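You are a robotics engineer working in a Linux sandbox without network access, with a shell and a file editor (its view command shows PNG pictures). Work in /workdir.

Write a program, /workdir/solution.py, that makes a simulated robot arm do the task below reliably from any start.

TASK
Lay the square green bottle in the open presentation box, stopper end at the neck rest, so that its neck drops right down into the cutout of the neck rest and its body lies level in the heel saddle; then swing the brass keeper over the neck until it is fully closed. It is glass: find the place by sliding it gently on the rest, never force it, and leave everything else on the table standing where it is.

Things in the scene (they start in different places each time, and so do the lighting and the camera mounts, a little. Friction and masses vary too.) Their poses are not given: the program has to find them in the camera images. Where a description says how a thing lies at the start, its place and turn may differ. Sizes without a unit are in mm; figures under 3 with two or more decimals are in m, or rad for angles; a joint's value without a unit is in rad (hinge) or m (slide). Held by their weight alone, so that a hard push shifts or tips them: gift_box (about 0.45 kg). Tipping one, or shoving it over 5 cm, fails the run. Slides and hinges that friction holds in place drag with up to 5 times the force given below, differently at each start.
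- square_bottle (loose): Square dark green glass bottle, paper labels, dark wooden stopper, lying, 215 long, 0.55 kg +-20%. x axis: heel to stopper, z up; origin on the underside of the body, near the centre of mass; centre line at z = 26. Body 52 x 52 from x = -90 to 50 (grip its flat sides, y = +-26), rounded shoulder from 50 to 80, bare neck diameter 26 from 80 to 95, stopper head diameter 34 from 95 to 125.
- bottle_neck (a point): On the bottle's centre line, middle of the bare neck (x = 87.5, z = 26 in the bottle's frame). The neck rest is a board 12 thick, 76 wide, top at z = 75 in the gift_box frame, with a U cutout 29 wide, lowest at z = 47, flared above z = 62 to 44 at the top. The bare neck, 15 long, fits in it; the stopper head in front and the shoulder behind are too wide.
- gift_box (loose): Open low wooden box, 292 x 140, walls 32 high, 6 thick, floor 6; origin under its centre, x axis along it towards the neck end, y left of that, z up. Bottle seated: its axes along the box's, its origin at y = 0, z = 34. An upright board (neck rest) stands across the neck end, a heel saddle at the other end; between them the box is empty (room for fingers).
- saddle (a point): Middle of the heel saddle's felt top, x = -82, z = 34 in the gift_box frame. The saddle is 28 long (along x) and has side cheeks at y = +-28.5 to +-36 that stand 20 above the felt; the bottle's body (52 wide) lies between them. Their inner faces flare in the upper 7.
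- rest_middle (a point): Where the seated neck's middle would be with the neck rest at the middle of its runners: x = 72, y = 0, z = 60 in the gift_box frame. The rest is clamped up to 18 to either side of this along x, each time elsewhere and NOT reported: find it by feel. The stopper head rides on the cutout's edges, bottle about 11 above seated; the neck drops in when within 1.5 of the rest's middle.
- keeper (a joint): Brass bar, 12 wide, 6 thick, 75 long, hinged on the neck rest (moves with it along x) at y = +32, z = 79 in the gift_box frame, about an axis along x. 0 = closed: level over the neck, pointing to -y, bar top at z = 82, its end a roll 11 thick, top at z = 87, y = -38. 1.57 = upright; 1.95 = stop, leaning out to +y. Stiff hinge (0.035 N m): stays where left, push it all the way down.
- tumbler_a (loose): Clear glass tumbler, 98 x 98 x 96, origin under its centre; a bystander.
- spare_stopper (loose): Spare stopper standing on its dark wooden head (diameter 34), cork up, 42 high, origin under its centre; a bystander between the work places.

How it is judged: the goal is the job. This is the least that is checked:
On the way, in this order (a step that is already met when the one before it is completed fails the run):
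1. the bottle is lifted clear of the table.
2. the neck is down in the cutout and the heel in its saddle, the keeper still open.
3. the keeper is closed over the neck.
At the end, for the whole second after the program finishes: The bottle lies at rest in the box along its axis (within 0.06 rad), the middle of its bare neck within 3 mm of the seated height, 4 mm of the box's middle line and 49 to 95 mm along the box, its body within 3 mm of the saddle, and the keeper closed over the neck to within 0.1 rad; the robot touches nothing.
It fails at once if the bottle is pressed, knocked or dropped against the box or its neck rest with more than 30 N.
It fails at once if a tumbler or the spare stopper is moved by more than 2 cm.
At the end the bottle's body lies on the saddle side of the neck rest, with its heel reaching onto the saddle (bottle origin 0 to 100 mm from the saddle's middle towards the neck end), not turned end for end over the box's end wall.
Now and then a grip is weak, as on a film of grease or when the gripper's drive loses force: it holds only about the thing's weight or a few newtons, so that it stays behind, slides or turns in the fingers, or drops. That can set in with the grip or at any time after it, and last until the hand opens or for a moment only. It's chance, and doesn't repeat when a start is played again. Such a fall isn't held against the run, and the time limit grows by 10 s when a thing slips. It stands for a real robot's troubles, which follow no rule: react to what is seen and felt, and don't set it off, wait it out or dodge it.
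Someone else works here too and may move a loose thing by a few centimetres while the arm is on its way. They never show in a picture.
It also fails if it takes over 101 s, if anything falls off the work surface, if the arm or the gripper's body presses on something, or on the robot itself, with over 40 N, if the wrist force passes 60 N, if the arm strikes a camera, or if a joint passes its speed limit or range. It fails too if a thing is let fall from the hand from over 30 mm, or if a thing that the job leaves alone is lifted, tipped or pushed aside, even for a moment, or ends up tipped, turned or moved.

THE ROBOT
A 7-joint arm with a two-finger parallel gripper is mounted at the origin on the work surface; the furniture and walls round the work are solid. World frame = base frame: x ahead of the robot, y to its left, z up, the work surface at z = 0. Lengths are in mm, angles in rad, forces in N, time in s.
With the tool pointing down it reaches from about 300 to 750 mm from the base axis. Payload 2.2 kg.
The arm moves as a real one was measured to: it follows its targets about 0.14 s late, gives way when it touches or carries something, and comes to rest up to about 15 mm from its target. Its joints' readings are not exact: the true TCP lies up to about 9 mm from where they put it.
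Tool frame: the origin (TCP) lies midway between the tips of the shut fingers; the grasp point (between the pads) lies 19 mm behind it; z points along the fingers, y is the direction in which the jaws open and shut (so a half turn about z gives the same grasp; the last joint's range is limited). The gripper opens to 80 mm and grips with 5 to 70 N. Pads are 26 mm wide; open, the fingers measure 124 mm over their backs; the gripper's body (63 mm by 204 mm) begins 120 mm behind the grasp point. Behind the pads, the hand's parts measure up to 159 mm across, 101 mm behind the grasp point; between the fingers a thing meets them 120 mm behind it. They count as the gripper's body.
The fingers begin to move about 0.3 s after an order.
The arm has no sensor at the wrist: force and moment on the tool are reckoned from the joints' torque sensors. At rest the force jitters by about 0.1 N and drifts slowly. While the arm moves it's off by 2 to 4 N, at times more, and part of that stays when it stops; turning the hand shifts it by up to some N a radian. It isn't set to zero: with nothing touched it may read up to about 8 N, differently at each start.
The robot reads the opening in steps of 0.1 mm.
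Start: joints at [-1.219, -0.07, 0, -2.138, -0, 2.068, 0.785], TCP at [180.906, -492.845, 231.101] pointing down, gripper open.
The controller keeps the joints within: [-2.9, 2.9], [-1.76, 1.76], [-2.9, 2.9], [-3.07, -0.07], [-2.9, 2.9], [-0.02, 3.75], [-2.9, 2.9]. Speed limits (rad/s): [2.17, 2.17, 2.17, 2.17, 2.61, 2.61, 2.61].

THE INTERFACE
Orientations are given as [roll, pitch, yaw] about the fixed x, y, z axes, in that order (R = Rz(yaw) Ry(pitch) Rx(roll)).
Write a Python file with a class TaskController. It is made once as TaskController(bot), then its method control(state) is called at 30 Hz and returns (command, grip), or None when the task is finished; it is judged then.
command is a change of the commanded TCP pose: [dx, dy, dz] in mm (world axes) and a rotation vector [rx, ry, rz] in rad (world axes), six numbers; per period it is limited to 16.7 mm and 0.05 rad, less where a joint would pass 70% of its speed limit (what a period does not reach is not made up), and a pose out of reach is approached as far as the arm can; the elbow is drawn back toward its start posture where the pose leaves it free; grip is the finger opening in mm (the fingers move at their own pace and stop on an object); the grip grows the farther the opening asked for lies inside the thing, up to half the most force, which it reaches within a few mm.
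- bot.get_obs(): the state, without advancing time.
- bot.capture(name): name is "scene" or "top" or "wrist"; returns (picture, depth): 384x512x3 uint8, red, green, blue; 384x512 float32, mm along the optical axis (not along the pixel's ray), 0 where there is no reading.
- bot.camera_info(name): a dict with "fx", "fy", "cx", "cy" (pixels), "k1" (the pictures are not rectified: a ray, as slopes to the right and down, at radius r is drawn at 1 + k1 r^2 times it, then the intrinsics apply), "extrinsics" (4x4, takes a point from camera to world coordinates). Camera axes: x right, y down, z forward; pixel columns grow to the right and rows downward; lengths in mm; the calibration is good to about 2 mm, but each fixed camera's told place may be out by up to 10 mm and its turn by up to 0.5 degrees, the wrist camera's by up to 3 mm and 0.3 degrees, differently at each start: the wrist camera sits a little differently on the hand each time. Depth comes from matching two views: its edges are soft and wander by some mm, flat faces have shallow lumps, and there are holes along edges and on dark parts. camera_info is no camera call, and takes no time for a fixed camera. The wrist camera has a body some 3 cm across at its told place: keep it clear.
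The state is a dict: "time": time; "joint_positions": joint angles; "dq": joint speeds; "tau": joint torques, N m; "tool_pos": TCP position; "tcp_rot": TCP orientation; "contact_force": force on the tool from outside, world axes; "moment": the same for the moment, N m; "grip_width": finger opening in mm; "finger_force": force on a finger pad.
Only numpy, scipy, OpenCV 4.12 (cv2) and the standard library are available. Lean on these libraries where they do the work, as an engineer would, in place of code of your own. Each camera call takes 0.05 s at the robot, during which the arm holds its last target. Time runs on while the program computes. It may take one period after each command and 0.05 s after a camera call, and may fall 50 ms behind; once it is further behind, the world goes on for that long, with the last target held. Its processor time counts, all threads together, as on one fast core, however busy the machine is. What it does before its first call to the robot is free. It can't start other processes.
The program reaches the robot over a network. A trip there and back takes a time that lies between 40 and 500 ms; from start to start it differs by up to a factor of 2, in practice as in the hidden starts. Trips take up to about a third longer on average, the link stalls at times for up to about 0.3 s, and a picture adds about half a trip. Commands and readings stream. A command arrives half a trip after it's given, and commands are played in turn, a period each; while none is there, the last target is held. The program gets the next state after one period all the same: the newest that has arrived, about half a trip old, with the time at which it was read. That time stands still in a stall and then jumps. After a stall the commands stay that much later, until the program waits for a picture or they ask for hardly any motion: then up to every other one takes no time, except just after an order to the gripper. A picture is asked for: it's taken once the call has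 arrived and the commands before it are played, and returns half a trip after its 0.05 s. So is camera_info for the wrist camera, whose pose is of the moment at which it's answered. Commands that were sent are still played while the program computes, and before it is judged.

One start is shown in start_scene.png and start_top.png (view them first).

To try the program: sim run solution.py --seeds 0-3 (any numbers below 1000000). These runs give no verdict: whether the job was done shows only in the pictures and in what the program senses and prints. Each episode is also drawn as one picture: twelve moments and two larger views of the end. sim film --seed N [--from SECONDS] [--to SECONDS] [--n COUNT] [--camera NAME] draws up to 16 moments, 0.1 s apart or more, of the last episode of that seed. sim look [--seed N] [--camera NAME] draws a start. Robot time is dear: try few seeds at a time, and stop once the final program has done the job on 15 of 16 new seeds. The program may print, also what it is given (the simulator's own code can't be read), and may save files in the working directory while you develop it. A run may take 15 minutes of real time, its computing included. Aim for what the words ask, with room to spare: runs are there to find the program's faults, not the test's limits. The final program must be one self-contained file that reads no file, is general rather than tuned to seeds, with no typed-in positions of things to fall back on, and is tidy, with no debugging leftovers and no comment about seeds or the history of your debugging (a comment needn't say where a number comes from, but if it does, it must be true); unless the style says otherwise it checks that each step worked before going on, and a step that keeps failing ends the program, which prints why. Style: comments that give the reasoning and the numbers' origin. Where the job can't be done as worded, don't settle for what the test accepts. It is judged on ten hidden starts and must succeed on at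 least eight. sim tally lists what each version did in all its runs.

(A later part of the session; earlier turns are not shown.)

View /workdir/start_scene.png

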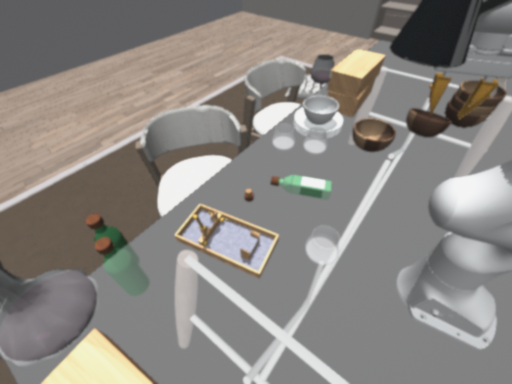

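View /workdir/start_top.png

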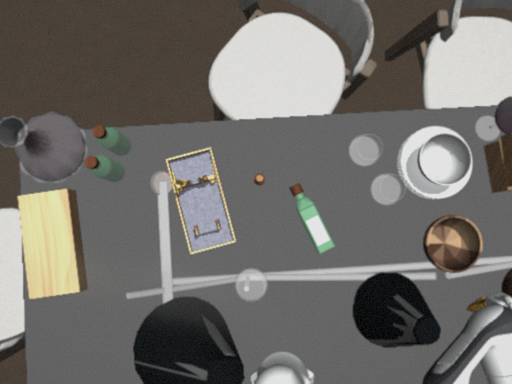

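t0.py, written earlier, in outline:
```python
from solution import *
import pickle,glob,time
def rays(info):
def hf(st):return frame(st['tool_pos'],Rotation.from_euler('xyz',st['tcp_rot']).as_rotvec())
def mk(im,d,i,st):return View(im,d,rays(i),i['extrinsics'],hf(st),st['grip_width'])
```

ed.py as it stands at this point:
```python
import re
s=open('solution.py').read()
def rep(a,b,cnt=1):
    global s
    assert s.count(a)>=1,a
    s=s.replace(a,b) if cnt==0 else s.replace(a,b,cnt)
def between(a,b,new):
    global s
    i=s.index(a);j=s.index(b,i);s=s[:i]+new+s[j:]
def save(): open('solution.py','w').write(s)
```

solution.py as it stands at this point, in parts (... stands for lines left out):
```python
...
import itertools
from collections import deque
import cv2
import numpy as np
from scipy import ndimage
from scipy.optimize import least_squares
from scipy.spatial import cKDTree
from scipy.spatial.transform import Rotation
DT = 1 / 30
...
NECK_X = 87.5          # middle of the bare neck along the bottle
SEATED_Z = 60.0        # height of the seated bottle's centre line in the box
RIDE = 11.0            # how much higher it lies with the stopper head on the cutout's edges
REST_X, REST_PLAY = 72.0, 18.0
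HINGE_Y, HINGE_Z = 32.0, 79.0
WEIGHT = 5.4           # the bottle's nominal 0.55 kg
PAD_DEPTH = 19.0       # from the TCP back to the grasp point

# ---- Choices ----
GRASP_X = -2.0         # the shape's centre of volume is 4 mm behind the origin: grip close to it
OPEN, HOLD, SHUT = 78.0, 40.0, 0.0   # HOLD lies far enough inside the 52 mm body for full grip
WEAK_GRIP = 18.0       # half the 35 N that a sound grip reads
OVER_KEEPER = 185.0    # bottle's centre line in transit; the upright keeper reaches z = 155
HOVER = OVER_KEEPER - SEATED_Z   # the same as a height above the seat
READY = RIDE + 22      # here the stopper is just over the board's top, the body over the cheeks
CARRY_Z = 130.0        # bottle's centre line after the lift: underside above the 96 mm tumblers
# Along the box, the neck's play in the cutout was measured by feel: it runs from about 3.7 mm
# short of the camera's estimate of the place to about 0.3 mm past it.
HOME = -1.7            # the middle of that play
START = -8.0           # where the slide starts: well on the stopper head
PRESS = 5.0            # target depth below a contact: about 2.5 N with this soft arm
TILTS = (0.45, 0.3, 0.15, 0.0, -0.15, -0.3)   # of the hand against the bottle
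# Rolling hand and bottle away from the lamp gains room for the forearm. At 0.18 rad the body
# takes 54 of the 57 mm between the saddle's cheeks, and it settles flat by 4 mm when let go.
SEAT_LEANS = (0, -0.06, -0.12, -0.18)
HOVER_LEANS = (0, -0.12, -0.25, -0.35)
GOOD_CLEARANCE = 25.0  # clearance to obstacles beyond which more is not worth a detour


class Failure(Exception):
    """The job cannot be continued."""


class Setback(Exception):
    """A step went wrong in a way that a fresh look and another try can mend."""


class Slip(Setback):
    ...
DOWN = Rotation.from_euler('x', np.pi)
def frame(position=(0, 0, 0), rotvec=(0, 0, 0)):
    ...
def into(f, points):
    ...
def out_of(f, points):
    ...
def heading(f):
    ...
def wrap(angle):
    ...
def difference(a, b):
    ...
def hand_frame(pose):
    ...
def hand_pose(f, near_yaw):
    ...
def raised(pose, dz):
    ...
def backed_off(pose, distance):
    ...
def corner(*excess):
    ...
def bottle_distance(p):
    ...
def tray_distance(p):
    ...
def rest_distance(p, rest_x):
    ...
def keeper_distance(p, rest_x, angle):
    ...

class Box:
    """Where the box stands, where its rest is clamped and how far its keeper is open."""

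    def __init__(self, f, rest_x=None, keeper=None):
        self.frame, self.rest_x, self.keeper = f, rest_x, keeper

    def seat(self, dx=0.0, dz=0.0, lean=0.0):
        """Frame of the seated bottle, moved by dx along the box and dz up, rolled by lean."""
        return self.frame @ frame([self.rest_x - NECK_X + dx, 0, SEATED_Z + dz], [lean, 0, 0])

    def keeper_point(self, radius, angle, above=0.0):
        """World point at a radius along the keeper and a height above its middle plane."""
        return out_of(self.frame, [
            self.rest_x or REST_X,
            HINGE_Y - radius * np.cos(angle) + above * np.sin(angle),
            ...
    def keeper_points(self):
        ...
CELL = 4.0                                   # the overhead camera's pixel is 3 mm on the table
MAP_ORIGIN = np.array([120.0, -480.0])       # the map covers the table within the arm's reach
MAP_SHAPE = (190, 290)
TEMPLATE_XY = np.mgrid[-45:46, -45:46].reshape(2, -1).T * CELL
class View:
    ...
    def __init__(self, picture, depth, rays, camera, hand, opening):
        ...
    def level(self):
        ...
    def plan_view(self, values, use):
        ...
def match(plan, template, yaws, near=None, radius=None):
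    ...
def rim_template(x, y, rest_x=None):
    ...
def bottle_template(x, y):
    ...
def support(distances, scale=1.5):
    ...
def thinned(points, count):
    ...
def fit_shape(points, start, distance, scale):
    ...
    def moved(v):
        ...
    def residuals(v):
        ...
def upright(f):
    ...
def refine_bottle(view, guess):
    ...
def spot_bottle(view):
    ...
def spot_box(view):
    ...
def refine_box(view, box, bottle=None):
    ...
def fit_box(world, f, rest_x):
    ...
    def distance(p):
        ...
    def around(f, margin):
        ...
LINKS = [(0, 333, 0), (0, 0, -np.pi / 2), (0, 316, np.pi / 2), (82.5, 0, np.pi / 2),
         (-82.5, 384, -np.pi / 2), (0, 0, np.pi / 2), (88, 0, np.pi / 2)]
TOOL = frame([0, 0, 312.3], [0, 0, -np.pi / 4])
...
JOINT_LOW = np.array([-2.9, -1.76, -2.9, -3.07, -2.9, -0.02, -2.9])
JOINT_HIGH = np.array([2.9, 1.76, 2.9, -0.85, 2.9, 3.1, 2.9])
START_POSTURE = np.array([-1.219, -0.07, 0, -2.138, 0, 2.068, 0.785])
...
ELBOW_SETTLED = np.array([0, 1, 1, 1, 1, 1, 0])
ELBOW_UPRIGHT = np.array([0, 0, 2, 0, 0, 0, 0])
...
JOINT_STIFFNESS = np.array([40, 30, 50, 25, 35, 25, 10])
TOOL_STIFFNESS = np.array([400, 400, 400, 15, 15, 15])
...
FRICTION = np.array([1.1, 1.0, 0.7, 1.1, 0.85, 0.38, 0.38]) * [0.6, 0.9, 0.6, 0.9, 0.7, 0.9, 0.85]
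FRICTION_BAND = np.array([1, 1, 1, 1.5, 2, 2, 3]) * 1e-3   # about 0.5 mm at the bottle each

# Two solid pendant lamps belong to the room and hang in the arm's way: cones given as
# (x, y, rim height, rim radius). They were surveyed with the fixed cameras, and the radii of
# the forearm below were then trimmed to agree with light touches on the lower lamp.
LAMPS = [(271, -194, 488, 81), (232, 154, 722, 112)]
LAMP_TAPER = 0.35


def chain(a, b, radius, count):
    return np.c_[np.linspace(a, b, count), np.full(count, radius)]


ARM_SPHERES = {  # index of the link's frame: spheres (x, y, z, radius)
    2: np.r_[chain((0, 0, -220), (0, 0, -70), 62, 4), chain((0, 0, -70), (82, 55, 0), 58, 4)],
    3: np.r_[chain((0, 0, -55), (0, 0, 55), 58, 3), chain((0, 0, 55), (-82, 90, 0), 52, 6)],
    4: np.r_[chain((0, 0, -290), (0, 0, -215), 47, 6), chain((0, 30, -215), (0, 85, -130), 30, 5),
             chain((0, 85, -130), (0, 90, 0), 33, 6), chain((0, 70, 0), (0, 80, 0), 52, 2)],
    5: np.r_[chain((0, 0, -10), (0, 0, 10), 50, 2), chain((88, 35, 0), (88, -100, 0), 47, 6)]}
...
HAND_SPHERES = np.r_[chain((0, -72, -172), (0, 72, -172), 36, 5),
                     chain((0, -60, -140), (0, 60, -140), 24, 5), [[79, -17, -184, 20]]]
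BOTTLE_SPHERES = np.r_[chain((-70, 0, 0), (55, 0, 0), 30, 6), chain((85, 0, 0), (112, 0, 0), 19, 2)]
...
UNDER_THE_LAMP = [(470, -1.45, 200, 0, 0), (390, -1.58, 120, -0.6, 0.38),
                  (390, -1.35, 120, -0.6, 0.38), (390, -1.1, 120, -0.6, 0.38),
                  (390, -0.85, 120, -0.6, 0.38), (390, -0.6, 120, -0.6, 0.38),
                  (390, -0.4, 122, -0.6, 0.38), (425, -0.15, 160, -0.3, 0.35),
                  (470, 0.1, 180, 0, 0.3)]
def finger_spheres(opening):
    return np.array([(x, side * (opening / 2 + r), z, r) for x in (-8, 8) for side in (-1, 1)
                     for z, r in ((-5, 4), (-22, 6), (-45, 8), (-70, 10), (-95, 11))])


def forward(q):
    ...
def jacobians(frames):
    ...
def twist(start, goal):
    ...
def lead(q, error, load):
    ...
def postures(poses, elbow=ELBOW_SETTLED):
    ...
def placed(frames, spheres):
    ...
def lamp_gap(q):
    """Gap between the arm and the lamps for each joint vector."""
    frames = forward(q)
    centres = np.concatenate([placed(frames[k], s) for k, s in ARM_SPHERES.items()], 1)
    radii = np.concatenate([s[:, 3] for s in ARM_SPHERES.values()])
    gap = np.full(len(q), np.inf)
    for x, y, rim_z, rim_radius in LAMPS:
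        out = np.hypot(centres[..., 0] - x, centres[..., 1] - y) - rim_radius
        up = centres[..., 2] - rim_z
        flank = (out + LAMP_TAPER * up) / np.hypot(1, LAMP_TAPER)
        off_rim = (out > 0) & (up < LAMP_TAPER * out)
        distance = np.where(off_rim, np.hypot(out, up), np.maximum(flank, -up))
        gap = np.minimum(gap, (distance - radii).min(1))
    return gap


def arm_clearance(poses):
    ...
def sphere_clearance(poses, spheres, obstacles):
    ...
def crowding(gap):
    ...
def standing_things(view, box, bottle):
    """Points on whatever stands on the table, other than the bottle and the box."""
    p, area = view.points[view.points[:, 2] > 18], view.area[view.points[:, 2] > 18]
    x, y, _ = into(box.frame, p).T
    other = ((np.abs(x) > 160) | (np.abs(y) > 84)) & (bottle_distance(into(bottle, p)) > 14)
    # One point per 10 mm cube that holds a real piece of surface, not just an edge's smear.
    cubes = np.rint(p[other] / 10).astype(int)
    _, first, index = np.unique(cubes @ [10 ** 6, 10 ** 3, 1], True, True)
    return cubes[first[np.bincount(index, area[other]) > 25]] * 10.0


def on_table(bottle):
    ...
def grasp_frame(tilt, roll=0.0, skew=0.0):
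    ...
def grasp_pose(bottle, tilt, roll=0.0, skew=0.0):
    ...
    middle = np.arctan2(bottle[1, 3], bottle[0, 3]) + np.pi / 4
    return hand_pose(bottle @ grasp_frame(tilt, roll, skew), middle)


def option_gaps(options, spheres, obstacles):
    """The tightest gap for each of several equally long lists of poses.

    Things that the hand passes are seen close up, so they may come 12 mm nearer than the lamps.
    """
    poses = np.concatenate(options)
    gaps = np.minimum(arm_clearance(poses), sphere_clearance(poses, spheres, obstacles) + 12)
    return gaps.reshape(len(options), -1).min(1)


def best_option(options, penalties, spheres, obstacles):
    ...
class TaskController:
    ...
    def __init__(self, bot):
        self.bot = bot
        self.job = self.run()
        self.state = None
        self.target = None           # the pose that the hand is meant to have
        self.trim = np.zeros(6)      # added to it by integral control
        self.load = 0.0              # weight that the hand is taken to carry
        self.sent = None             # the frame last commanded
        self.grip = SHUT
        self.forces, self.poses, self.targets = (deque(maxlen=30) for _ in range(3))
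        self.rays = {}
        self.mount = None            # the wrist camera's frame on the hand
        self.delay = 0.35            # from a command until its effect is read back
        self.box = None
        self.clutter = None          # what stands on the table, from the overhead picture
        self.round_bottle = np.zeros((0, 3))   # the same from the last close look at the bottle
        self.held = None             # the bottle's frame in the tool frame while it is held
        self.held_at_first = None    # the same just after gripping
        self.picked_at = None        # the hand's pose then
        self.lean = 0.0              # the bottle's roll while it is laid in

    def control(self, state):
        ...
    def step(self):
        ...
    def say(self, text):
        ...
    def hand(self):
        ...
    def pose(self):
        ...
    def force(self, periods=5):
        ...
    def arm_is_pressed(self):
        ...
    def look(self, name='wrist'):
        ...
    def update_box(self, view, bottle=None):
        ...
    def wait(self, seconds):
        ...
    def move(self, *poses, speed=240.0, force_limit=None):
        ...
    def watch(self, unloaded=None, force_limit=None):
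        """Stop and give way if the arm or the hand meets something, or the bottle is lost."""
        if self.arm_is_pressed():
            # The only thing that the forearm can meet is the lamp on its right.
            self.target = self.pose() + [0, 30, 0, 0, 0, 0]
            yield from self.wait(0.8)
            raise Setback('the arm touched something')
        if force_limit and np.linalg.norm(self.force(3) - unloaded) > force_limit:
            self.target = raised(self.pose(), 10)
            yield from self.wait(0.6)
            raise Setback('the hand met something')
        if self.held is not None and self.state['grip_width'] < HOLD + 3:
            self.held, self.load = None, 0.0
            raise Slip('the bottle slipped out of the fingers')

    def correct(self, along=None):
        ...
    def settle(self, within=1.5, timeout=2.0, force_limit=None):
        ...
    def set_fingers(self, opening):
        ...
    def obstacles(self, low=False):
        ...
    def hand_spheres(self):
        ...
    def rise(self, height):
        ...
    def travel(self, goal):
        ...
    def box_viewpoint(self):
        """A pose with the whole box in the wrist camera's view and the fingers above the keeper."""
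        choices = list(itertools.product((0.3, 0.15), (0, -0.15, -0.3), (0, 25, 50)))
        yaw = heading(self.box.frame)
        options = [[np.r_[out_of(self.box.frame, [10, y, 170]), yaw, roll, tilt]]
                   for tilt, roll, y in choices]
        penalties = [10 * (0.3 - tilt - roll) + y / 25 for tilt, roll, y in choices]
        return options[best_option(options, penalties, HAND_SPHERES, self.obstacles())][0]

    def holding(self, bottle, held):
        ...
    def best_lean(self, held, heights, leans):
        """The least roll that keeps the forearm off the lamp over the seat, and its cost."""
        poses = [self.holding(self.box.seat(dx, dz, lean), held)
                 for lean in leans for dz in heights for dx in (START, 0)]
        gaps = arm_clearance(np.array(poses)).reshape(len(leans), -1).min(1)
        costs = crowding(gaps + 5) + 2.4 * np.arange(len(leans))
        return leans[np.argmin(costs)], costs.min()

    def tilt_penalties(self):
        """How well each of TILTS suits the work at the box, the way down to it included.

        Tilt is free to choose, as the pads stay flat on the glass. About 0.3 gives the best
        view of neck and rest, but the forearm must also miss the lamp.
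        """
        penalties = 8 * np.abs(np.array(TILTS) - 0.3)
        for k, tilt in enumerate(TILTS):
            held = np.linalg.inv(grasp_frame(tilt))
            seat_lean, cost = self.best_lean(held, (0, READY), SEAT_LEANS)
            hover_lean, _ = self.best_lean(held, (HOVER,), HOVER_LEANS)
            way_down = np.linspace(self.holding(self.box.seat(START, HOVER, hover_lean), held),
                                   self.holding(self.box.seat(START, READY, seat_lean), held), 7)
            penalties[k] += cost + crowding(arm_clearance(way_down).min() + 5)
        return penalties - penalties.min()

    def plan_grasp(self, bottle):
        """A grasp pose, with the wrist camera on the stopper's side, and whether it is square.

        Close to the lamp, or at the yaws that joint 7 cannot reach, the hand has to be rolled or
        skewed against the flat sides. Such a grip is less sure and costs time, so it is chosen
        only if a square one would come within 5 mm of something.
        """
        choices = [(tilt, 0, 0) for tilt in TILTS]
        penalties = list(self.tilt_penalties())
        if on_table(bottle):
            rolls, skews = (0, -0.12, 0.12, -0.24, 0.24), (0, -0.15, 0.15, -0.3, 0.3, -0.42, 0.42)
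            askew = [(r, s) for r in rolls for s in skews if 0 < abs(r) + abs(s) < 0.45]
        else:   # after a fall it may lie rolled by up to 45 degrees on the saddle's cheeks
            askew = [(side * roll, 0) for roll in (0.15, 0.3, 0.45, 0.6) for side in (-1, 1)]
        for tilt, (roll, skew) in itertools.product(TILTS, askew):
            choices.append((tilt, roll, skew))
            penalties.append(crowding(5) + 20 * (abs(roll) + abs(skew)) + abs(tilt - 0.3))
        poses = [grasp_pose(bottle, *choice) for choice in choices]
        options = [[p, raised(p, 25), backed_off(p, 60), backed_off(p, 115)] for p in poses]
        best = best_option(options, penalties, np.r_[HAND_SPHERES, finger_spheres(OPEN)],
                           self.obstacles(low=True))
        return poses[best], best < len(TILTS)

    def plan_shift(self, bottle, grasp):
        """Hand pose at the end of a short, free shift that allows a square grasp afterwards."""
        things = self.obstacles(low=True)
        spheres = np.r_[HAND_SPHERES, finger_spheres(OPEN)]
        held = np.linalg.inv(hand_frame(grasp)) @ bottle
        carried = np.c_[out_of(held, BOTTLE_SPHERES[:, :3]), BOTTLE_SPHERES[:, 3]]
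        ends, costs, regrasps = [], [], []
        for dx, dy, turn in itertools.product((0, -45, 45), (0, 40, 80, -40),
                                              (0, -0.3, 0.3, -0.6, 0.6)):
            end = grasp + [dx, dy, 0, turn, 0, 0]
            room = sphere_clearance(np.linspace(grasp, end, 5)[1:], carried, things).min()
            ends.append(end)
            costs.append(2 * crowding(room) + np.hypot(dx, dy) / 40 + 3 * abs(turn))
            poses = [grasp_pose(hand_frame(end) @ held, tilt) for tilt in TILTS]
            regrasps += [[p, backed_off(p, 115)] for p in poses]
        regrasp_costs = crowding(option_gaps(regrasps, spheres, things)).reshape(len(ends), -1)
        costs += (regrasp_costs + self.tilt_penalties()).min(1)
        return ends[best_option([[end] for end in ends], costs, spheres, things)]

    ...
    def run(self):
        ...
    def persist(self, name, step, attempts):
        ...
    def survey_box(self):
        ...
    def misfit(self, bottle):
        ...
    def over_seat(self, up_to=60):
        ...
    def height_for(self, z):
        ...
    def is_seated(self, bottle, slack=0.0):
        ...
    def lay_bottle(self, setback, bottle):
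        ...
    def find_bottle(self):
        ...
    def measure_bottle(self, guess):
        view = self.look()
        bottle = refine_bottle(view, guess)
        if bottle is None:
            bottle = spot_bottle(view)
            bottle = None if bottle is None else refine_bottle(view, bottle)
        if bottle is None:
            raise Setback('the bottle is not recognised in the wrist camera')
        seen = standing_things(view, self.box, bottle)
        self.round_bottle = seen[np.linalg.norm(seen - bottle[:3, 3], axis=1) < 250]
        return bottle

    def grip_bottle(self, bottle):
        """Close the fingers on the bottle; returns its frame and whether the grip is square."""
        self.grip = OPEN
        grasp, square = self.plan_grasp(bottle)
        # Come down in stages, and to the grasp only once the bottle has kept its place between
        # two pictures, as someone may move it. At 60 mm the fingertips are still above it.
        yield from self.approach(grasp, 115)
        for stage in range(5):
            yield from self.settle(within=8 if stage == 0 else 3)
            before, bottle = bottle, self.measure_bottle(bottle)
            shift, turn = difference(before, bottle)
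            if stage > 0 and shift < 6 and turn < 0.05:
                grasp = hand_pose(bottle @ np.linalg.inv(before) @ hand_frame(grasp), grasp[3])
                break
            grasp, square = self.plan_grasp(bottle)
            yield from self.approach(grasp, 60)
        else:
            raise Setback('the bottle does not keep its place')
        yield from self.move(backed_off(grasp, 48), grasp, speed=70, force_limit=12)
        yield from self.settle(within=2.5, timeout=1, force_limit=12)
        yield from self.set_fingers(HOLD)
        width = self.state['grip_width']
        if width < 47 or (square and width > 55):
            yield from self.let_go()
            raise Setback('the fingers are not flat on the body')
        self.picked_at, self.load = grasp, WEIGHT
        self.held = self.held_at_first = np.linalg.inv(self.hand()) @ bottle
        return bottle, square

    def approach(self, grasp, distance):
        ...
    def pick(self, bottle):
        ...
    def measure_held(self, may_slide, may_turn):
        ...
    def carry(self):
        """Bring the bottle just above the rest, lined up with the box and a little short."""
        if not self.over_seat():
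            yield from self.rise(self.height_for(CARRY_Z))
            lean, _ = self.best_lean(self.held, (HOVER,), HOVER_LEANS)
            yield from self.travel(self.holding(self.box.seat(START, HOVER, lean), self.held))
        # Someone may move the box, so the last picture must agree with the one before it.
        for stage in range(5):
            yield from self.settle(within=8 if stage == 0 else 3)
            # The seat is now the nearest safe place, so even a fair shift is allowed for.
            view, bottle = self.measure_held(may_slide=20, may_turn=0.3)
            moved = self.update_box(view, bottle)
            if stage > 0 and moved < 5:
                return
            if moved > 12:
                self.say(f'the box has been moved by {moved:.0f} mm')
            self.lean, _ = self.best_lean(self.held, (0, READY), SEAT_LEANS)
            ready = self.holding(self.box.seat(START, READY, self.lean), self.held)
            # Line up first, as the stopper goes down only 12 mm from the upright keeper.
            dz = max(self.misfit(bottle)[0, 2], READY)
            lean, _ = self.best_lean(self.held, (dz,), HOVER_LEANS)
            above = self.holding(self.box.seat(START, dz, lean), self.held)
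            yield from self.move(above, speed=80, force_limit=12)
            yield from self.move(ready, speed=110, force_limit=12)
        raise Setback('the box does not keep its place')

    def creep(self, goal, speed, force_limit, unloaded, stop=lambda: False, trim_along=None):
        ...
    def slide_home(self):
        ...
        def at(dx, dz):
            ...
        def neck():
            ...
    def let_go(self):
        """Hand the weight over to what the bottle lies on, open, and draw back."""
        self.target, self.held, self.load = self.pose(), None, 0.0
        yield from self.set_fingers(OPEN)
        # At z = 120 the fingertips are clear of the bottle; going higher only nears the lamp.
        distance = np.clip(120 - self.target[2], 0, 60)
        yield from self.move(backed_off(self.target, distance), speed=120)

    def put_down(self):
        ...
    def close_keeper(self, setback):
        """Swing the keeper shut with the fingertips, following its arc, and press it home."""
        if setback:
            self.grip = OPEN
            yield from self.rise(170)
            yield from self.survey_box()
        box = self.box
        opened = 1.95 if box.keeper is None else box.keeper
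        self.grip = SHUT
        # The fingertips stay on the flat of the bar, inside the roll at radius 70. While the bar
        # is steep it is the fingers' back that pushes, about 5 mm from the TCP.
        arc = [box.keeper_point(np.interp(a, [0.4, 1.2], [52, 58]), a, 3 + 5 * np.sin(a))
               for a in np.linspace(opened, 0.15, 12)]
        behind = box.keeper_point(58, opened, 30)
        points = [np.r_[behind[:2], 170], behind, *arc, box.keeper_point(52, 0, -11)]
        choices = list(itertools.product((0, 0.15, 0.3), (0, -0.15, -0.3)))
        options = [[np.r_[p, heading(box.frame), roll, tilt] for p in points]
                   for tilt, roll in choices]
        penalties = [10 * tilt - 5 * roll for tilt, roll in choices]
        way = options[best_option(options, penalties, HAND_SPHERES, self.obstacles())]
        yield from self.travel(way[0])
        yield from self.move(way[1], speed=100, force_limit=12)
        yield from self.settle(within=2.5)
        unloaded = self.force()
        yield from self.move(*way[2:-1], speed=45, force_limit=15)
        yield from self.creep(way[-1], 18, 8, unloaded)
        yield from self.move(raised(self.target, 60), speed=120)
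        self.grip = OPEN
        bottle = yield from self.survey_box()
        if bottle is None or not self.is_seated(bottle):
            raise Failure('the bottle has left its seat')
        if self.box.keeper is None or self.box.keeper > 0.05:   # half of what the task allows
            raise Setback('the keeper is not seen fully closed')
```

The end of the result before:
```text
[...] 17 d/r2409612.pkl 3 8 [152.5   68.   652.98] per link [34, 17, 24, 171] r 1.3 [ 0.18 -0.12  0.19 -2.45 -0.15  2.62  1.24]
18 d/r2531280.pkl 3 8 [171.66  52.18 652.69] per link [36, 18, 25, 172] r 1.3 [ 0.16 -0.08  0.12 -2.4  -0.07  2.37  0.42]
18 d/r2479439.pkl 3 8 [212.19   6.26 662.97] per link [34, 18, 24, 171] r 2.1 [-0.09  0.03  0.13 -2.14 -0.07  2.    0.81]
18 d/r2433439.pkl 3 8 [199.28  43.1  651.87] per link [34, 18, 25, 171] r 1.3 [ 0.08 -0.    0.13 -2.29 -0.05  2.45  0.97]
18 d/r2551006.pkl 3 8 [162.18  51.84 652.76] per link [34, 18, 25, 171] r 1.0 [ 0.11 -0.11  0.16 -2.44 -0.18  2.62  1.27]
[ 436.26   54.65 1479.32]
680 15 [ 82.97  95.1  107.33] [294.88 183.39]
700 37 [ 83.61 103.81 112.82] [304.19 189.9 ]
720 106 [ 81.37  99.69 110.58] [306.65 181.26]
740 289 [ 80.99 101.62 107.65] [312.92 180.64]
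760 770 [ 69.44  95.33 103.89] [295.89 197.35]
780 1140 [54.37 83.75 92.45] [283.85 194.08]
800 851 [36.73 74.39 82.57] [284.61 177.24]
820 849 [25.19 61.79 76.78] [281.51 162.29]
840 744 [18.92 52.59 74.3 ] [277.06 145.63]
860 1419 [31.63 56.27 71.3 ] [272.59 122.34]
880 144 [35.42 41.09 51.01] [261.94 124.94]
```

```bash
cd /workdir && cat > an39.py <<'EOF'
from t0 import *
import solution as S,os
np.set_printoptions(linewidth=220,suppress=True,precision=2)
L=pickle.load(open('d/hit210.pkl','rb'));qh=np.array([l[0]['joint_positions'] for l in L[-6:]])
def bulb(q,c,R):
    fr=forward(q);C=np.concatenate([placed(fr[k],s) for k,s in ARM_SPHERES.items()],1);r=np.concatenate([s[:,3] for s in ARM_SPHERES.values()])
    return (np.linalg.norm(C-c,axis=2)-r-R).min(1)
Q=[]
for f in sorted(glob.glob('d/r*.pkl'),key=os.path.getmtime)[-70:]:
    try:Lg=pickle.load(open(f,'rb'))['log']
    except Exception: continue
    Q.append(np.array([l[0]['joint_positions'] for l in Lg])[::2])
for R,zc in((30,718),(40,730),(50,742),(60,754)):
    c=np.array([232,154,zc]);print(R,zc,bulb(qh,c,R),np.sort([bulb(q,c,R).min() for q in Q])[:14].round())
c=np.array([271,-194,494]);print('low lamp bulb',np.sort([bulb(q,c,29).min() for q in Q])[:14].round())
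c=TaskController(None);C=np.array([232,154,730])
for x,y in((450,200),(450,280),(450,345),(520,280),(520,345),(600,280),(600,345)):
    c.box=Box(frame([x,y,0],[0,0,0]),60);print(x,y)
    for tilt in (.45,.3,0,-.15,-.3):
        held=np.linalg.inv(grasp_frame(tilt))
        P=np.array([c.holding(c.box.seat(-8,dz,l),held) for dz in(125,75,33) for l in(-.35,0,.35)])
        print('   ',tilt,bulb(postures(P)[0],C,40).round(),arm_clearance(P).round())
    P=np.array([np.r_[out_of(c.box.frame,[10,0,170]),0,0,.3],np.r_[out_of(c.box.frame,[60,70,170]),0,0,0],np.r_[out_of(c.box.frame,[60,70,170]),0,0,.3]]);print('   view/keeper',bulb(postures(P)[0],C,40).round(),arm_clearance(P).round())
EOF
python3 an39.py
```

```text
30 718 [11.43  6.99  2.94 -1.   -4.17 -5.51] [-9. -8. -7. -6. -3. -3. -0. -0.  0.  1.  4.  4.  5.  5.]
40 730 [11.07  6.99  3.3  -0.27 -3.11 -4.26] [-8. -7. -5. -5. -2. -1.  1.  1.  1.  2.  4.  5.  6.  6.]
50 742 [11.16  7.4   4.    0.74 -1.84 -2.83] [-6. -5. -4. -4. -0.  1.  2.  3.  3.  4.  5.  7.  7.  7.]
60 754 [11.59  8.1   4.96  1.95 -0.41 -1.28] [-5. -4. -3. -2.  2.  2.  3.  5.  5.  5.  5.  7.  8.  8.]
low lamp bulb [30. 32. 35. 35. 35. 35. 35. 35. 35. 35. 35. 35. 35. 35.]
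450 200
    0.45 [ 81. 124. 158.  64. 100. 130.  52.  76. 116.] [   31.    71. -1000.    34.    54. -1000.    41.    53. -1000.]
    0.3 [ 60. 101. 126.  49.  89. 112.  43.  73.  73.] [16. 52. 78. 29. 44. 59. 39. 51. 51.]
    0 [18. 52. 71. 16. 49. 72. 25. 44. 61.] [ 8. 10. 31. 27. 24. 32. 39. 39. 44.]
    -0.15 [-1. 32. 59.  8. 29. 54. 24. 33. 54.] [12.  4. 14. 34. 24. 28. 41. 38. 41.]
    -0.3 [-7. 14. 44. 12. 20. 46. 35. 33. 57.] [20.  8. 11. 43. 30. 32. 53. 37. 34.]
   view/keeper [76. -2. 23.] [28. 20. 20.]
450 280
    0.45 [ 49.  85. 112.  43.  64.  86.  48.  51.  80.] [   17.    34. -1000.    32.    38. -1000.    37.    44. -1000.]
    0.3 [ 33.  68. 101.  32.  55.  76.  41.  48.  60.] [   13.    22.    47.    31.    34.  -477.    36.    43. -1000.]
    0 [ 3. 26. 56. 16. 23. 45. 32. 28. 41.] [16.  7. 15. 38. 26. 30. 44. 38. 42.]
    -0.15 [-3.  6. 34. 18. 10. 30. 36. 23. 36.] [22.  9. 11. 45. 30. 30. 57. 39. 39.]
    -0.3 [ 5. -6. 18. 28.  9. 25. 48. 30. 41.] [34. 16. 16. 57. 38. 36. 75. 47. 39.]
   view/keeper [45. -0.  7.] [16. 32. 28.]
450 345
    0.45 [41. 55. 81. 47. 44. 72. 55. 45. 72.] [   22.    20. -1000.    34.    34. -1000.    40.    40. -1000.]
    0.3 [31. 43. 70. 40. 37. 59. 50. 43. 60.] [   21.    16.    32.    36.    32. -1000.    44.    39. -1000.]
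    0 [17.  8. 33. 33. 15. 29. 47. 30. 35.] [27. 12. 16. 50. 33. 32. 63. 39. 40.]
    -0.15 [19. -5. 13. 38. 10. 17. 54. 29. 31.] [36. 16. 16. 60. 39. 35. 79. 47. 39.]
    -0.3 [31. -6.  2. 52. 17. 18. 70. 38. 39.] [51. 25. 22. 74. 48. 40. 96. 62. 47.]
   view/keeper [22. 21. 17.] [20. 46. 37.]
520 280
    0.45 [18. 42. 64. 27. 36. 48. 40. 42. 77.] [   24.    23. -1000.    38.    37. -1000.    41.    39. -1000.]
    0.3 [ 8. 29. 52. 22. 28. 42. 38. 38. 47.] [  23.   19.   27.   38.   35.   40.   45.   39. -480.]
    0 [ 2. -1. 22. 24. 12. 27. 43. 31. 41.] [31. 16. 18. 54. 39. 37. 67. 43. 38.]
    -0.15 [15. -4. 16. 38. 16. 30. 57. 39. 50.] [42. 22. 21. 65. 45. 37. 86. 56. 45.]
    -0.3 [39. 11. 26. 62. 36. 47. 82. 59. 56.] [ 59.  34.  31.  82.  57.  51. 103.  76.  62.]
   view/keeper [13. 33. 11.] [24. 55. 42.]
520 345
    0.45 [26. 22. 44. 40. 28. 50. 52. 42. 61.] [   33.    25. -1000.    43.    39. -1000.    56.    40. -1000.]
    0.3 [21. 12. 33. 37. 23. 37. 51. 39. 52.] [   33.    24.    29.    51.    39.    41.    63.    42. -1000.]
    0 [27. -5.  6. 46. 17. 20. 63. 37. 41.] [46. 25. 24. 69. 46. 39. 90. 57. 45.]
    -0.15 [44.  1.  5. 64. 27. 26. 82. 48. 51.] [ 60.  32.  28.  83.  56.  45. 104.  73.  56.]
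    -0.3 [ 73.  23.  20.  93.  48.  46. 111.  70.  58.] [ 82.  47.  39. 104.  70.  62. 125.  92.  74.]
   view/keeper [ 5. 60. 29.] [31. 74. 55.]
600 280
    0.45 [10. 16. 30. 31. 31. 51. 49. 49. 60.] [   38.    32.    37.    49.    39. -1000.    62.    48. -1000.]
    0.3 [10.  7. 23. 33. 26. 38. 51. 47. 60.] [40. 31. 33. 59. 42. 38. 71. 52. 46.]
    0 [34. 10. 26. 57. 36. 48. 77. 58. 56.] [ 57.  35.  34.  80.  59.  50. 102.  74.  62.]
    -0.15 [ 64.  32.  44.  85.  57.  57. 105.  71.  61.] [ 77.  47.  42.  99.  70.  66. 120.  92.  80.]
    -0.3 [109.  67.  63. 128.  83.  70. 146.  93.  80.] [109.  68.  59. 129.  90.  78. 149. 110.  78.]
   view/keeper [12. 99. 44.] [40. 99. 67.]
600 345
    0.45 [29. 11. 26. 48. 33. 51. 61. 51. 60.] [   50.    39.    39.    68.    47. -1000.    82.    60. -1000.]
    0.3 [33.  7. 16. 53. 31. 40. 67. 50. 58.] [54. 39. 39. 78. 53. 44. 93. 66. 57.]
    0 [ 67.  21.  21.  87.  47.  48. 104.  68.  58.] [ 79.  47.  42. 101.  71.  61. 123.  93.  74.]
    -0.15 [106.  47.  43. 123.  71.  60. 141.  89.  67.] [107.  62.  52. 127.  85.  76. 147. 107.  93.]
    -0.3 [196.  87.  69. 177. 108.  78. 178. 119.  89.] [-1000.    89.    71. -1000.   109.    91. -1000.   130.    97.]
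   view/keeper [ 19. 143.  67.] [   49. -1000.    85.]
```

```bash
cd /workdir && cat > an40.py <<'EOF'
exec(open('an39.py').read().split("for R,zc")[0])
def cs(q):
    fr=forward(q);C=np.concatenate([placed(fr[k],s) for k,s in ARM_SPHERES.items()],1);r=np.concatenate([s[:,3] for s in ARM_SPHERES.values()])
    return C,r
q=np.vstack(Q);C,r=cs(q);r=np.tile(r,(len(q),1));m=(np.linalg.norm(C-[232,154,700],axis=2)<170);Cs,rs=C[m],r[m];print(len(Cs))
Ch,rh=cs(qh[-2:-1]);Ch=Ch[0]
for R in(20,35,50):
  print('R',R,'safe gap when the hit gap is 0 (bottom z); rows x, cols y',list(range(130,200,10)))
  for x in range(200,290,10):
    row=[]
    for y in range(130,200,10):
        zs=np.arange(640,800,1.);g=np.array([(np.linalg.norm(Ch-[x,y,z],axis=1)-rh-R).min() for z in zs]);ok=np.where(g<=0)[0]
        if len(ok)==0: row.append('   -     ');continue
        z=zs[ok[-1]];row.append('%4.0f(%3.0f)'%((np.linalg.norm(Cs-[x,y,z],axis=1)-rs-R).min(),z-R))
    print(x,*row)
EOF
python3 an40.py; sim film --seed 210 --from 45.5 --to 45.9 --n 1 --camera scene; sim look --help | tail -5
```

```text
184460
R 20 safe gap when the hit gap is 0 (bottom z); rows x, cols y [130, 140, 150, 160, 170, 180, 190]
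200  -15(691)  -16(689)  -19(685)  -24(679)  -29(670)  -37(656)    -     
210   -9(695)  -11(693)  -12(690)  -16(684)  -23(676)  -30(664)  -48(636)
220   -4(697)   -5(696)   -8(692)  -11(687)  -17(679)  -25(668)  -40(647)
230   -2(698)   -3(696)   -5(693)   -8(688)  -13(680)  -21(669)  -35(650)
240   -1(698)   -0(696)   -3(692)   -7(687)  -12(679)  -18(668)  -34(648)
250   -1(696)   -0(694)   -1(690)   -5(685)  -11(676)  -19(664)  -31(647)
260   -2(692)   -1(690)   -1(686)   -6(680)  -13(671)  -21(659)  -27(648)
270   -4(686)   -3(684)   -5(680)  -10(673)  -16(664)  -20(657)  -25(647)
280   -7(678)   -8(676)  -11(671)  -13(666)  -15(661)  -19(654)  -24(645)
R 35 safe gap when the hit gap is 0 (bottom z); rows x, cols y [130, 140, 150, 160, 170, 180, 190]
200  -13(693)  -15(691)  -16(688)  -19(684)  -24(677)  -28(669)  -34(656)
210   -9(696)  -10(694)  -12(691)  -14(687)  -18(681)  -23(673)  -31(661)
220   -4(698)   -6(696)   -8(693)  -10(689)  -14(683)  -19(675)  -26(665)
230   -2(698)   -2(697)   -5(694)   -7(690)  -10(684)  -16(676)  -23(666)
240   -2(698)   -1(696)   -2(693)   -5(689)   -9(683)  -12(676)  -20(665)
250   -2(696)   -1(695)   -0(692)   -4(687)   -8(681)  -13(673)  -19(662)
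260   -2(693)   -1(692)    0(689)   -3(684)   -8(678)  -14(669)  -21(657)
270   -3(689)   -2(687)   -2(684)   -6(679)  -10(672)  -16(663)  -22(653)
280   -4(683)   -4(681)   -5(678)   -9(672)  -13(665)  -17(658)  -21(650)
R 50 safe gap when the hit gap is 0 (bottom z); rows x, cols y [130, 140, 150, 160, 170, 180, 190]
200  -13(694)  -14(692)  -15(690)  -18(686)  -21(681)  -23(675)  -28(666)
210   -9(696)   -9(695)  -11(692)  -13(689)  -16(684)  -19(678)  -24(670)
220   -5(698)   -6(696)   -7(694)   -9(691)  -12(686)  -16(680)  -20(672)
230   -2(698)   -3(697)   -4(695)   -7(691)   -8(687)  -13(680)  -18(672)
240   -2(698)   -1(697)   -2(694)   -4(691)   -7(686)  -10(680)  -15(672)
250   -1(697)   -1(695)   -0(693)   -3(689)   -6(684)  -10(678)  -13(670)
260   -2(694)   -1(693)   -1(690)   -2(687)   -5(682)   -9(675)  -14(667)
270   -3(690)   -2(689)   -1(686)   -2(683)   -6(677)  -10(671)  -16(661)
280   -3(686)   -3(684)   -3(681)   -6(677)   -8(672)  -13(664)  -19(655)
picture: /workdir/pics/part_35_210.png

options:
  -h, --help       show this help message and exit
  --seed SEED
  --camera CAMERA
```

```bash
cd /workdir && cp solution.py sol_v23.py && cat > e15.py <<'EOF'
from ed import *
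# ---- lamps
rep("""LAMP_TAPER = 0.35
""","""LAMP_TAPER = 0.35
# No camera sees under the shades. A touch on the higher lamp placed something, taken to be its
# bulb, about 30 mm below the rim; both lamps are given one. In rim radii:
BULB_RADIUS, BULB_ABOVE_RIM = 0.4, 0.12
""")
rep("""        distance = np.where(off_rim, np.hypot(out, up), np.maximum(flank, -up))
        gap = np.minimum(gap, (distance - radii).min(1))
""","""        shade = np.where(off_rim, np.hypot(out, up), np.maximum(flank, -up))
        bulb = (np.hypot(out + rim_radius, up - BULB_ABOVE_RIM * rim_radius)
                - BULB_RADIUS * rim_radius)
        gap = np.minimum(gap, (np.minimum(shade, bulb) - radii).min(1))
""")
rep("""            # The only thing that the forearm can meet is the lamp on its right.
            self.target = self.pose() + [0, 30, 0, 0, 0, 0]
""","""            # The forearm can only meet the lamps: step aside, to where there is more room.
            aside = self.pose() + np.outer([30, -30], [0, 1, 0, 0, 0, 0])
            self.target = aside[np.argmax(lamp_gap(postures(aside)[0]))]
""")
rep("""HOVER = OVER_KEEPER - SEATED_Z   # the same as a height above the seat
""","")
rep("""HOVER_LEANS = (0, -0.12, -0.25, -0.35)
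""","""HOVER_LEANS = (0, -0.12, -0.25, -0.35)
# Where the bottle waits for the first picture with the box, as (dy, dz, lean) from the seat:
# above the keeper, or, to pass under the higher lamp, lower down on the side away from it.
HOVERS = [(0, OVER_KEEPER - SEATED_Z, lean) for lean in HOVER_LEANS]
LOW_HOVER = (-45, 75, 0)
""")
rep('''    def seat(self, dx=0.0, dz=0.0, lean=0.0):
        """Frame of the seated bottle, moved by dx along the box and dz up, rolled by lean."""
        return self.frame @ frame([self.rest_x - NECK_X + dx, 0, SEATED_Z + dz], [lean, 0, 0])
''','''    def seat(self, dx=0.0, dz=0.0, lean=0.0, dy=0.0):
        """Frame of the seated bottle, moved along the box's axes and rolled by lean."""
        return self.frame @ frame([self.rest_x - NECK_X + dx, dy, SEATED_Z + dz], [lean, 0, 0])
''')
between("    def tilt_penalties(", "    def plan_grasp(", '''    def hover_pose(self, held, bottle):
        """The hand pose to which a bottle is first brought, from where it is now."""
        misses_keeper = into(self.box.frame, bottle[:3, 3])[1] < -100
        hovers = HOVERS + [LOW_HOVER] * int(misses_keeper)
        poses = np.array([self.holding(self.box.seat(START, dz, lean, dy), held)
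                          for dy, dz, lean in hovers])
        penalties = [20 * abs(lean) + abs(dy) / 45 for dy, _, lean in hovers]
        return poses[np.argmin(crowding(arm_clearance(poses) + 5) + penalties)]

    def tilt_penalties(self, bottle):
        """How well each of TILTS suits the work at the box, the way down to it included.

        Tilt is free to choose, as the pads stay flat on the glass. About 0.3 gives the best
        view of neck and rest, but the forearm must also miss the lamps.
        """
        penalties = 8 * np.abs(np.array(TILTS) - 0.3)
        for k, tilt in enumerate(TILTS):
            held = np.linalg.inv(grasp_frame(tilt))
            lean, cost = self.best_lean(held, (0, READY), SEAT_LEANS)
            way_down = np.linspace(self.hover_pose(held, bottle),
                                   self.holding(self.box.seat(START, READY, lean), held), 7)
            penalties[k] += cost + crowding(arm_clearance(way_down).min() + 5)
        return penalties - penalties.min()

''')
rep("self.tilt_penalties()","self.tilt_penalties(bottle)",0)
rep("""            lean, _ = self.best_lean(self.held, (HOVER,), HOVER_LEANS)
            yield from self.travel(self.holding(self.box.seat(START, HOVER, lean), self.held))
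""","""            yield from self.travel(self.hover_pose(self.held, self.hand() @ self.held))
""")
rep("""        choices = list(itertools.product((0.3, 0.15), (0, -0.15, -0.3), (0, 25, 50)))
""","""        choices = list(itertools.product((0.3, 0.15, 0.45), (0, -0.15, -0.3, 0.15),
                                         (0, 25, 50, -25)))
""")
rep("""        penalties = [10 * (0.3 - tilt - roll) + y / 25 for tilt, roll, y in choices]""",
    """        penalties = [10 * (abs(tilt - 0.3) + abs(roll)) + abs(y) / 25 for tilt, roll, y in choices]""")
rep("""itertools.product((0, 0.15, 0.3), (0, -0.15, -0.3)))""","""itertools.product((0, 0.15, 0.3), (0, -0.15, -0.3, 0.15)))""")
rep("10 * tilt - 5 * roll for","10 * tilt + 5 * abs(roll) for")
# ---- tumblers
rep("""    cubes = np.rint(p[other] / 10).astype(int)
    _, first, index = np.unique(cubes @ [10 ** 6, 10 ** 3, 1], True, True)
    return cubes[first[np.bincount(index, area[other]) > 25]] * 10.0
""","""    p, area = p[other], area[other]
    _, cube = np.unique(np.rint(p / 10) @ [10 ** 6, 10 ** 3, 1], return_inverse=True)
    surface = np.bincount(cube, area)
    means = np.array([np.bincount(cube, area * c) / surface for c in p.T]).T
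    return means[surface > 25]


def with_upright_walls(points):
    \"\"\"A tumbler's thin rim reads up to 12 mm too narrow, its foot about right. So each point
    is repeated at the greatest height seen next to it, and halfway up to there.
    \"\"\"
    tops = points.copy()
    tops[:, 2] = [points[near, 2].max()
                  for near in cKDTree(points[:, :2]).query_ball_point(points[:, :2], 20)]
    return np.r_[points, tops, (points + tops) / 2]
""")
rep("""        self.round_bottle = seen[np.linalg.norm(seen - bottle[:3, 3], axis=1) < 250]
""","""        near = np.linalg.norm(seen - bottle[:3, 3], axis=1) < 250
        self.round_bottle = with_upright_walls(seen[near])
""")
rep("for x in (-8, 8) for side","for x in (-5, 5) for side")
rep('''    Things that the hand passes are seen close up, so they may come 12 mm nearer than the lamps.
''','''    Things that the hand passes are seen close up, so their gap is put on another scale than the
    lamps': 11 mm is ample, but 3 mm is not enough, as the moving hand sways by up to 6 mm.
''')
rep("""    gaps = np.minimum(arm_clearance(poses), sphere_clearance(poses, spheres, obstacles) + 12)
""","""    by_hand = 2.5 * sphere_clearance(poses, spheres, obstacles) - 3
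    gaps = np.minimum(arm_clearance(poses), by_hand)
""")
rep("""WEAK_GRIP =""","""NARROW = 66.0          # opening next to another thing: still 7 mm to spare on each side
WEAK_GRIP =""")
rep("""        best = best_option(options, penalties, np.r_[HAND_SPHERES, finger_spheres(OPEN)],
                           self.obstacles(low=True))
        return poses[best], best < len(TILTS)
""","""        things = self.obstacles(low=True)
        best = best_option(options, penalties, np.r_[HAND_SPHERES, finger_spheres(NARROW)], things)
        room = sphere_clearance(np.array(options[best]), finger_spheres(OPEN), things).min()
        _, roll, skew = choices[best]
        # An askew hand needs the sine's share of body and pad in addition.
        least = NARROW + 26 * (abs(roll) + abs(skew))
        self.opening = np.clip(OPEN - 2 * (14 - room), min(least, OPEN), OPEN)
        return poses[best], best < len(TILTS)
""")
rep("""        only if a square one would come within 5 mm of something.
""","""        only if a square one would come within about 5 mm of something. Also sets the opening:
        narrower if the fingers' backs would otherwise pass within 14 mm of another thing.
""")
rep("""        self.grip = SHUT
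        self.forces""","""        self.grip = SHUT
        self.opening = OPEN          # how far the fingers may open where the bottle lies
        self.forces""")
rep("""        yield from self.move(backed_off(grasp, 48), grasp, speed=70, force_limit=12)
""","""        if self.opening < OPEN:   # little room: line up first, then go down slowly
            yield from self.set_fingers(self.opening)
            yield from self.move(backed_off(grasp, 55), speed=70)
            yield from self.settle(within=2)
            yield from self.move(grasp, speed=30, force_limit=12)
        else:
            yield from self.move(backed_off(grasp, 48), grasp, speed=70, force_limit=12)
""")
rep("""        yield from self.set_fingers(OPEN)
        # At z""","""        in_box = np.all(np.abs(into(self.box.frame, self.target[:3])[:2]) < [146, 70])
        yield from self.set_fingers(OPEN if in_box else self.opening)
        # At z""")
save()
EOF
python3 e15.py; grep -n "HOVER\b" solution.py; cat > an41.py <<'EOF'
import importlib,sys,pickle,glob,os,numpy as np,time
import solution as N, sol_v23 as O
from t0 import hf,sh
np.set_printoptions(linewidth=220,suppress=True,precision=2)
seen=set()
for f in sorted(glob.glob('d/r*.pkl'),key=os.path.getmtime)[::-1][:75]:
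  try:
    D=pickle.load(open(f,'rb'));out=[]
    for S in (O,N):
        def view(p):
            cam=hf(p[3])@p[4] if p[0]=='wrist' else np.array(p[4]['extrinsics'])
            v=S.View(p[1],p[2],D['rays'][p[0]],cam,hf(p[3]),p[3]['grip_width'])
            if p[0]!='wrist': v.level()
            return v
        v=view(D['pics'][0]);c=S.TaskController(None);b=S.spot_bottle(v);c.box=S.spot_box(v);c.clutter=S.standing_things(v,c.box,b)
        c.box=S.Box(*[l[3] for l in D['log'] if l[3] is not None and l[3][1] is not None][0])
        key=tuple((c.box.frame[:2,3]/4).round())
        if S is O and key in seen: break
        seen.add(key)
        def plan(b):
            try:
                p,sq=c.plan_grasp(b);P=np.array([p,S.raised(p,25),S.backed_off(p,60)]);op=getattr(c,'opening',78)
                return '%5.2f %5.2f %s op%.0f h%3.0f a%3.0f'%(p[5],p[4],'sq' if sq else '--',op,S.sphere_clearance(P,S.finger_spheres(op),c.obstacles(True)).min(),S.arm_clearance(P).min())
            except S.Setback: return 'REFUSED'
        first=plan(b)
        c.look=lambda:view(D['pics'][2]);t=time.process_time();b=c.measure_bottle(b);t=time.process_time()-t
        out.append(first[:14]+' / '+plan(b))
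    else: print(f[2:],c.box.frame[:2,3].round(),' || '.join(out),'%.2f'%t)
  except Exception as e: print(f,repr(e))
EOF
python3 an41.py
```

```text
58:LOW_HOVER = (-45, 75, 0)
941:        hovers = HOVERS + [LOW_HOVER] * int(misses_keeper)
r2658200.pkl [422. 280.]  0.42 -0.00 sq /  0.45  0.01 sq op78 h  3 a 30 ||  0.42 -0.00 sq /  0.45  0.01 sq op66 h 11 a 30 0.43
r2612852.pkl [ 561. -129.] -0.17 -0.00 sq / -0.14  0.01 sq op78 h 69 a 48 || -0.17 -0.00 sq / -0.29  0.01 sq op78 h 69 a 50 0.32
r2610343.pkl [ 587. -142.] -0.00 -0.00 sq / -0.01 -0.00 sq op78 h 69 a 47 || -0.00 -0.00 sq / -0.01 -0.00 sq op78 h 69 a 47 0.30
r2597761.pkl [450. 277.]  0.16 -0.00 sq / -0.30 -0.00 sq op78 h 69 a 36 ||  0.16 -0.00 sq / -0.00 -0.00 sq op78 h 69 a 27 0.49
r2582764.pkl [551. 285.]  0.29 -0.00 sq /  0.30 -0.01 sq op78 h 69 a 36 ||  0.29 -0.00 sq /  0.30 -0.01 sq op78 h 69 a 36 0.41
r2581148.pkl [516. 342.] -0.26  0.00 sq / -0.16 -0.00 sq op78 h 69 a 22 || -0.26  0.00 sq / -0.16 -0.00 sq op78 h 69 a 22 0.44
r2575843.pkl [580. 256.]  0.04  0.13 -- /  0.45  0.13 -- op78 h 69 a 22 ||  0.04  0.13 -- /  0.45  0.13 -- op78 h 69 a 22 0.35
r2551006.pkl [579. 160.] -0.31 -0.00 sq / -0.31 -0.01 sq op78 h 69 a 14 || -0.31 -0.00 sq / -0.31 -0.01 sq op78 h 69 a 14 0.29
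r2542972.pkl [522.  -6.]  0.14 -0.00 sq /  0.16  0.01 sq op78 h 69 a 39 ||  0.14 -0.00 sq /  0.16  0.01 sq op78 h 69 a 39 0.37
r2531280.pkl [ 500. -173.] -0.22  0.00 sq / -0.30 -0.02 sq op78 h 69 a 74 || -0.22  0.00 sq / -0.30 -0.02 sq op78 h 69 a 50 0.41
r2530787.pkl [601. 165.] -0.21  0.23 -- / -0.31  0.24 -- op78 h 30 a -4 || -0.21  0.23 -- / -0.31  0.24 -- op78 h 36 a -4 0.33
r2515343.pkl [ 493. -171.] -0.29 -0.00 sq / -0.31 -0.00 sq op78 h 60 a 59 || -0.29 -0.00 sq / -0.31 -0.00 sq op78 h 61 a 57 0.37
r2511923.pkl [ 577. -163.]  0.03 -0.00 sq / -0.01  0.01 sq op78 h 69 a 88 ||  0.03 -0.00 sq / -0.01  0.01 sq op78 h 69 a 69 0.45
r2511332.pkl [ 486. -156.] -0.29 -0.00 sq / -0.29  0.00 sq op78 h 69 a 70 || -0.29 -0.00 sq / -0.29  0.00 sq op78 h 69 a 54 0.39
r2510219.pkl [ 597. -175.] -0.18 -0.00 sq / -0.16 -0.00 sq op78 h 15 a 70 || -0.18 -0.00 sq / -0.16 -0.00 sq op77 h 14 a 58 0.44
r2481129.pkl [ 623. -132.]  0.20 -0.00 sq /  0.14  0.00 sq op78 h 69 a 47 ||  0.20 -0.00 sq /  0.14  0.00 sq op78 h 69 a 39 0.46
r2479439.pkl [ 486. -156.] -0.29 -0.00 sq / -0.30 -0.00 sq op78 h 69 a 70 || -0.29 -0.00 sq / -0.30 -0.00 sq op78 h 69 a 54 0.36
r2445234.pkl [ 520. -103.]  0.11  0.00 sq /  0.15  0.01 sq op78 h 67 a 91 ||  0.11  0.00 sq /  0.15  0.01 sq op78 h 64 a 70 0.47
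r2442720.pkl [514. 281.]  0.03  0.24 -- / -0.01  0.26 -- op78 h 69 a 10 ||  0.03  0.24 -- / -0.01  0.26 -- op78 h 69 a 10 0.41
r2439687.pkl [555. -60.]  0.22 -0.00 sq /  0.16  0.01 sq op78 h 69 a 39 ||  0.22 -0.00 sq /  0.16  0.01 sq op78 h 69 a 38 0.54
r2438472.pkl [481. 205.] -0.34 -0.00 sq / -0.31 -0.00 sq op78 h 69 a  3 || -0.34 -0.00 sq / -0.31 -0.00 sq op78 h 69 a  3 0.38
r2437792.pkl [551. 216.]  0.12 -0.00 sq /  0.16 -0.00 sq op78 h 69 a 10 ||  0.12 -0.00 sq /  0.16 -0.00 sq op78 h 69 a 10 0.44
r2435283.pkl [ 578. -135.] -0.19 -0.00 sq /  0.01 -0.00 sq op78 h 69 a 39 || -0.04 -0.00 sq /  0.01 -0.00 sq op78 h 69 a 35 0.39
r2433439.pkl [588. 154.]  0.11 -0.00 sq /  0.16  0.00 sq op78 h 69 a 12 ||  0.11 -0.00 sq /  0.16  0.00 sq op78 h 69 a 12 0.39
r2432649.pkl [577. -32.]  0.31 -0.00 sq /  0.30 -0.01 sq op78 h 69 a 38 ||  0.31 -0.00 sq /  0.30 -0.01 sq op78 h 69 a 38 0.36
r2427338.pkl [457. 262.]  0.33 -0.00 sq /  0.30 -0.02 sq op78 h 69 a 30 ||  0.33 -0.00 sq /  0.30 -0.02 sq op78 h 69 a 30 0.40
r2427121.pkl [515. 297.]  0.18 -0.24 -- /  0.31 -0.24 -- op78 h 40 a 13 ||  0.18 -0.24 -- /  0.31 -0.24 -- op78 h 43 a 13 0.33
r2426045.pkl [516. 169.]  0.27 -0.00 sq /  0.30  0.02 sq op78 h 69 a 15 ||  0.27 -0.00 sq /  0.30  0.02 sq op78 h 69 a 15 0.44
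r2411624.pkl [583. 250.] -0.22  0.25 -- / -0.15  0.25 -- op78 h 52 a  3 || -0.22  0.25 -- / -0.15  0.25 -- op78 h 53 a  3 0.34
r2409612.pkl [512. 370.] -0.24  0.00 sq / -0.31 -0.01 sq op78 h 69 a 22 || -0.24  0.00 sq / -0.31 -0.01 sq op78 h 69 a 22 0.32
r2409316.pkl [537. 133.] -0.30 -0.00 sq / -0.31 -0.01 sq op78 h 69 a 37 || -0.15  0.00 sq / -0.16 -0.01 sq op78 h 69 a 39 0.39
r2399356.pkl [593. -75.]  0.28  0.00 sq /  0.30  0.01 sq op78 h 69 a 37 ||  0.28  0.00 sq /  0.30  0.01 sq op78 h 69 a 37 0.34
r2368417.pkl [592. -78.]  0.28  0.00 sq /  0.30  0.00 sq op78 h 69 a 36 ||  0.28  0.00 sq /  0.30  0.00 sq op78 h 69 a 36 0.29
r2356938.pkl [ 562. -119.]  0.10 -0.00 sq /  0.14  0.01 sq op78 h 69 a 85 ||  0.10 -0.00 sq /  0.14  0.01 sq op78 h 69 a 66 0.34
```

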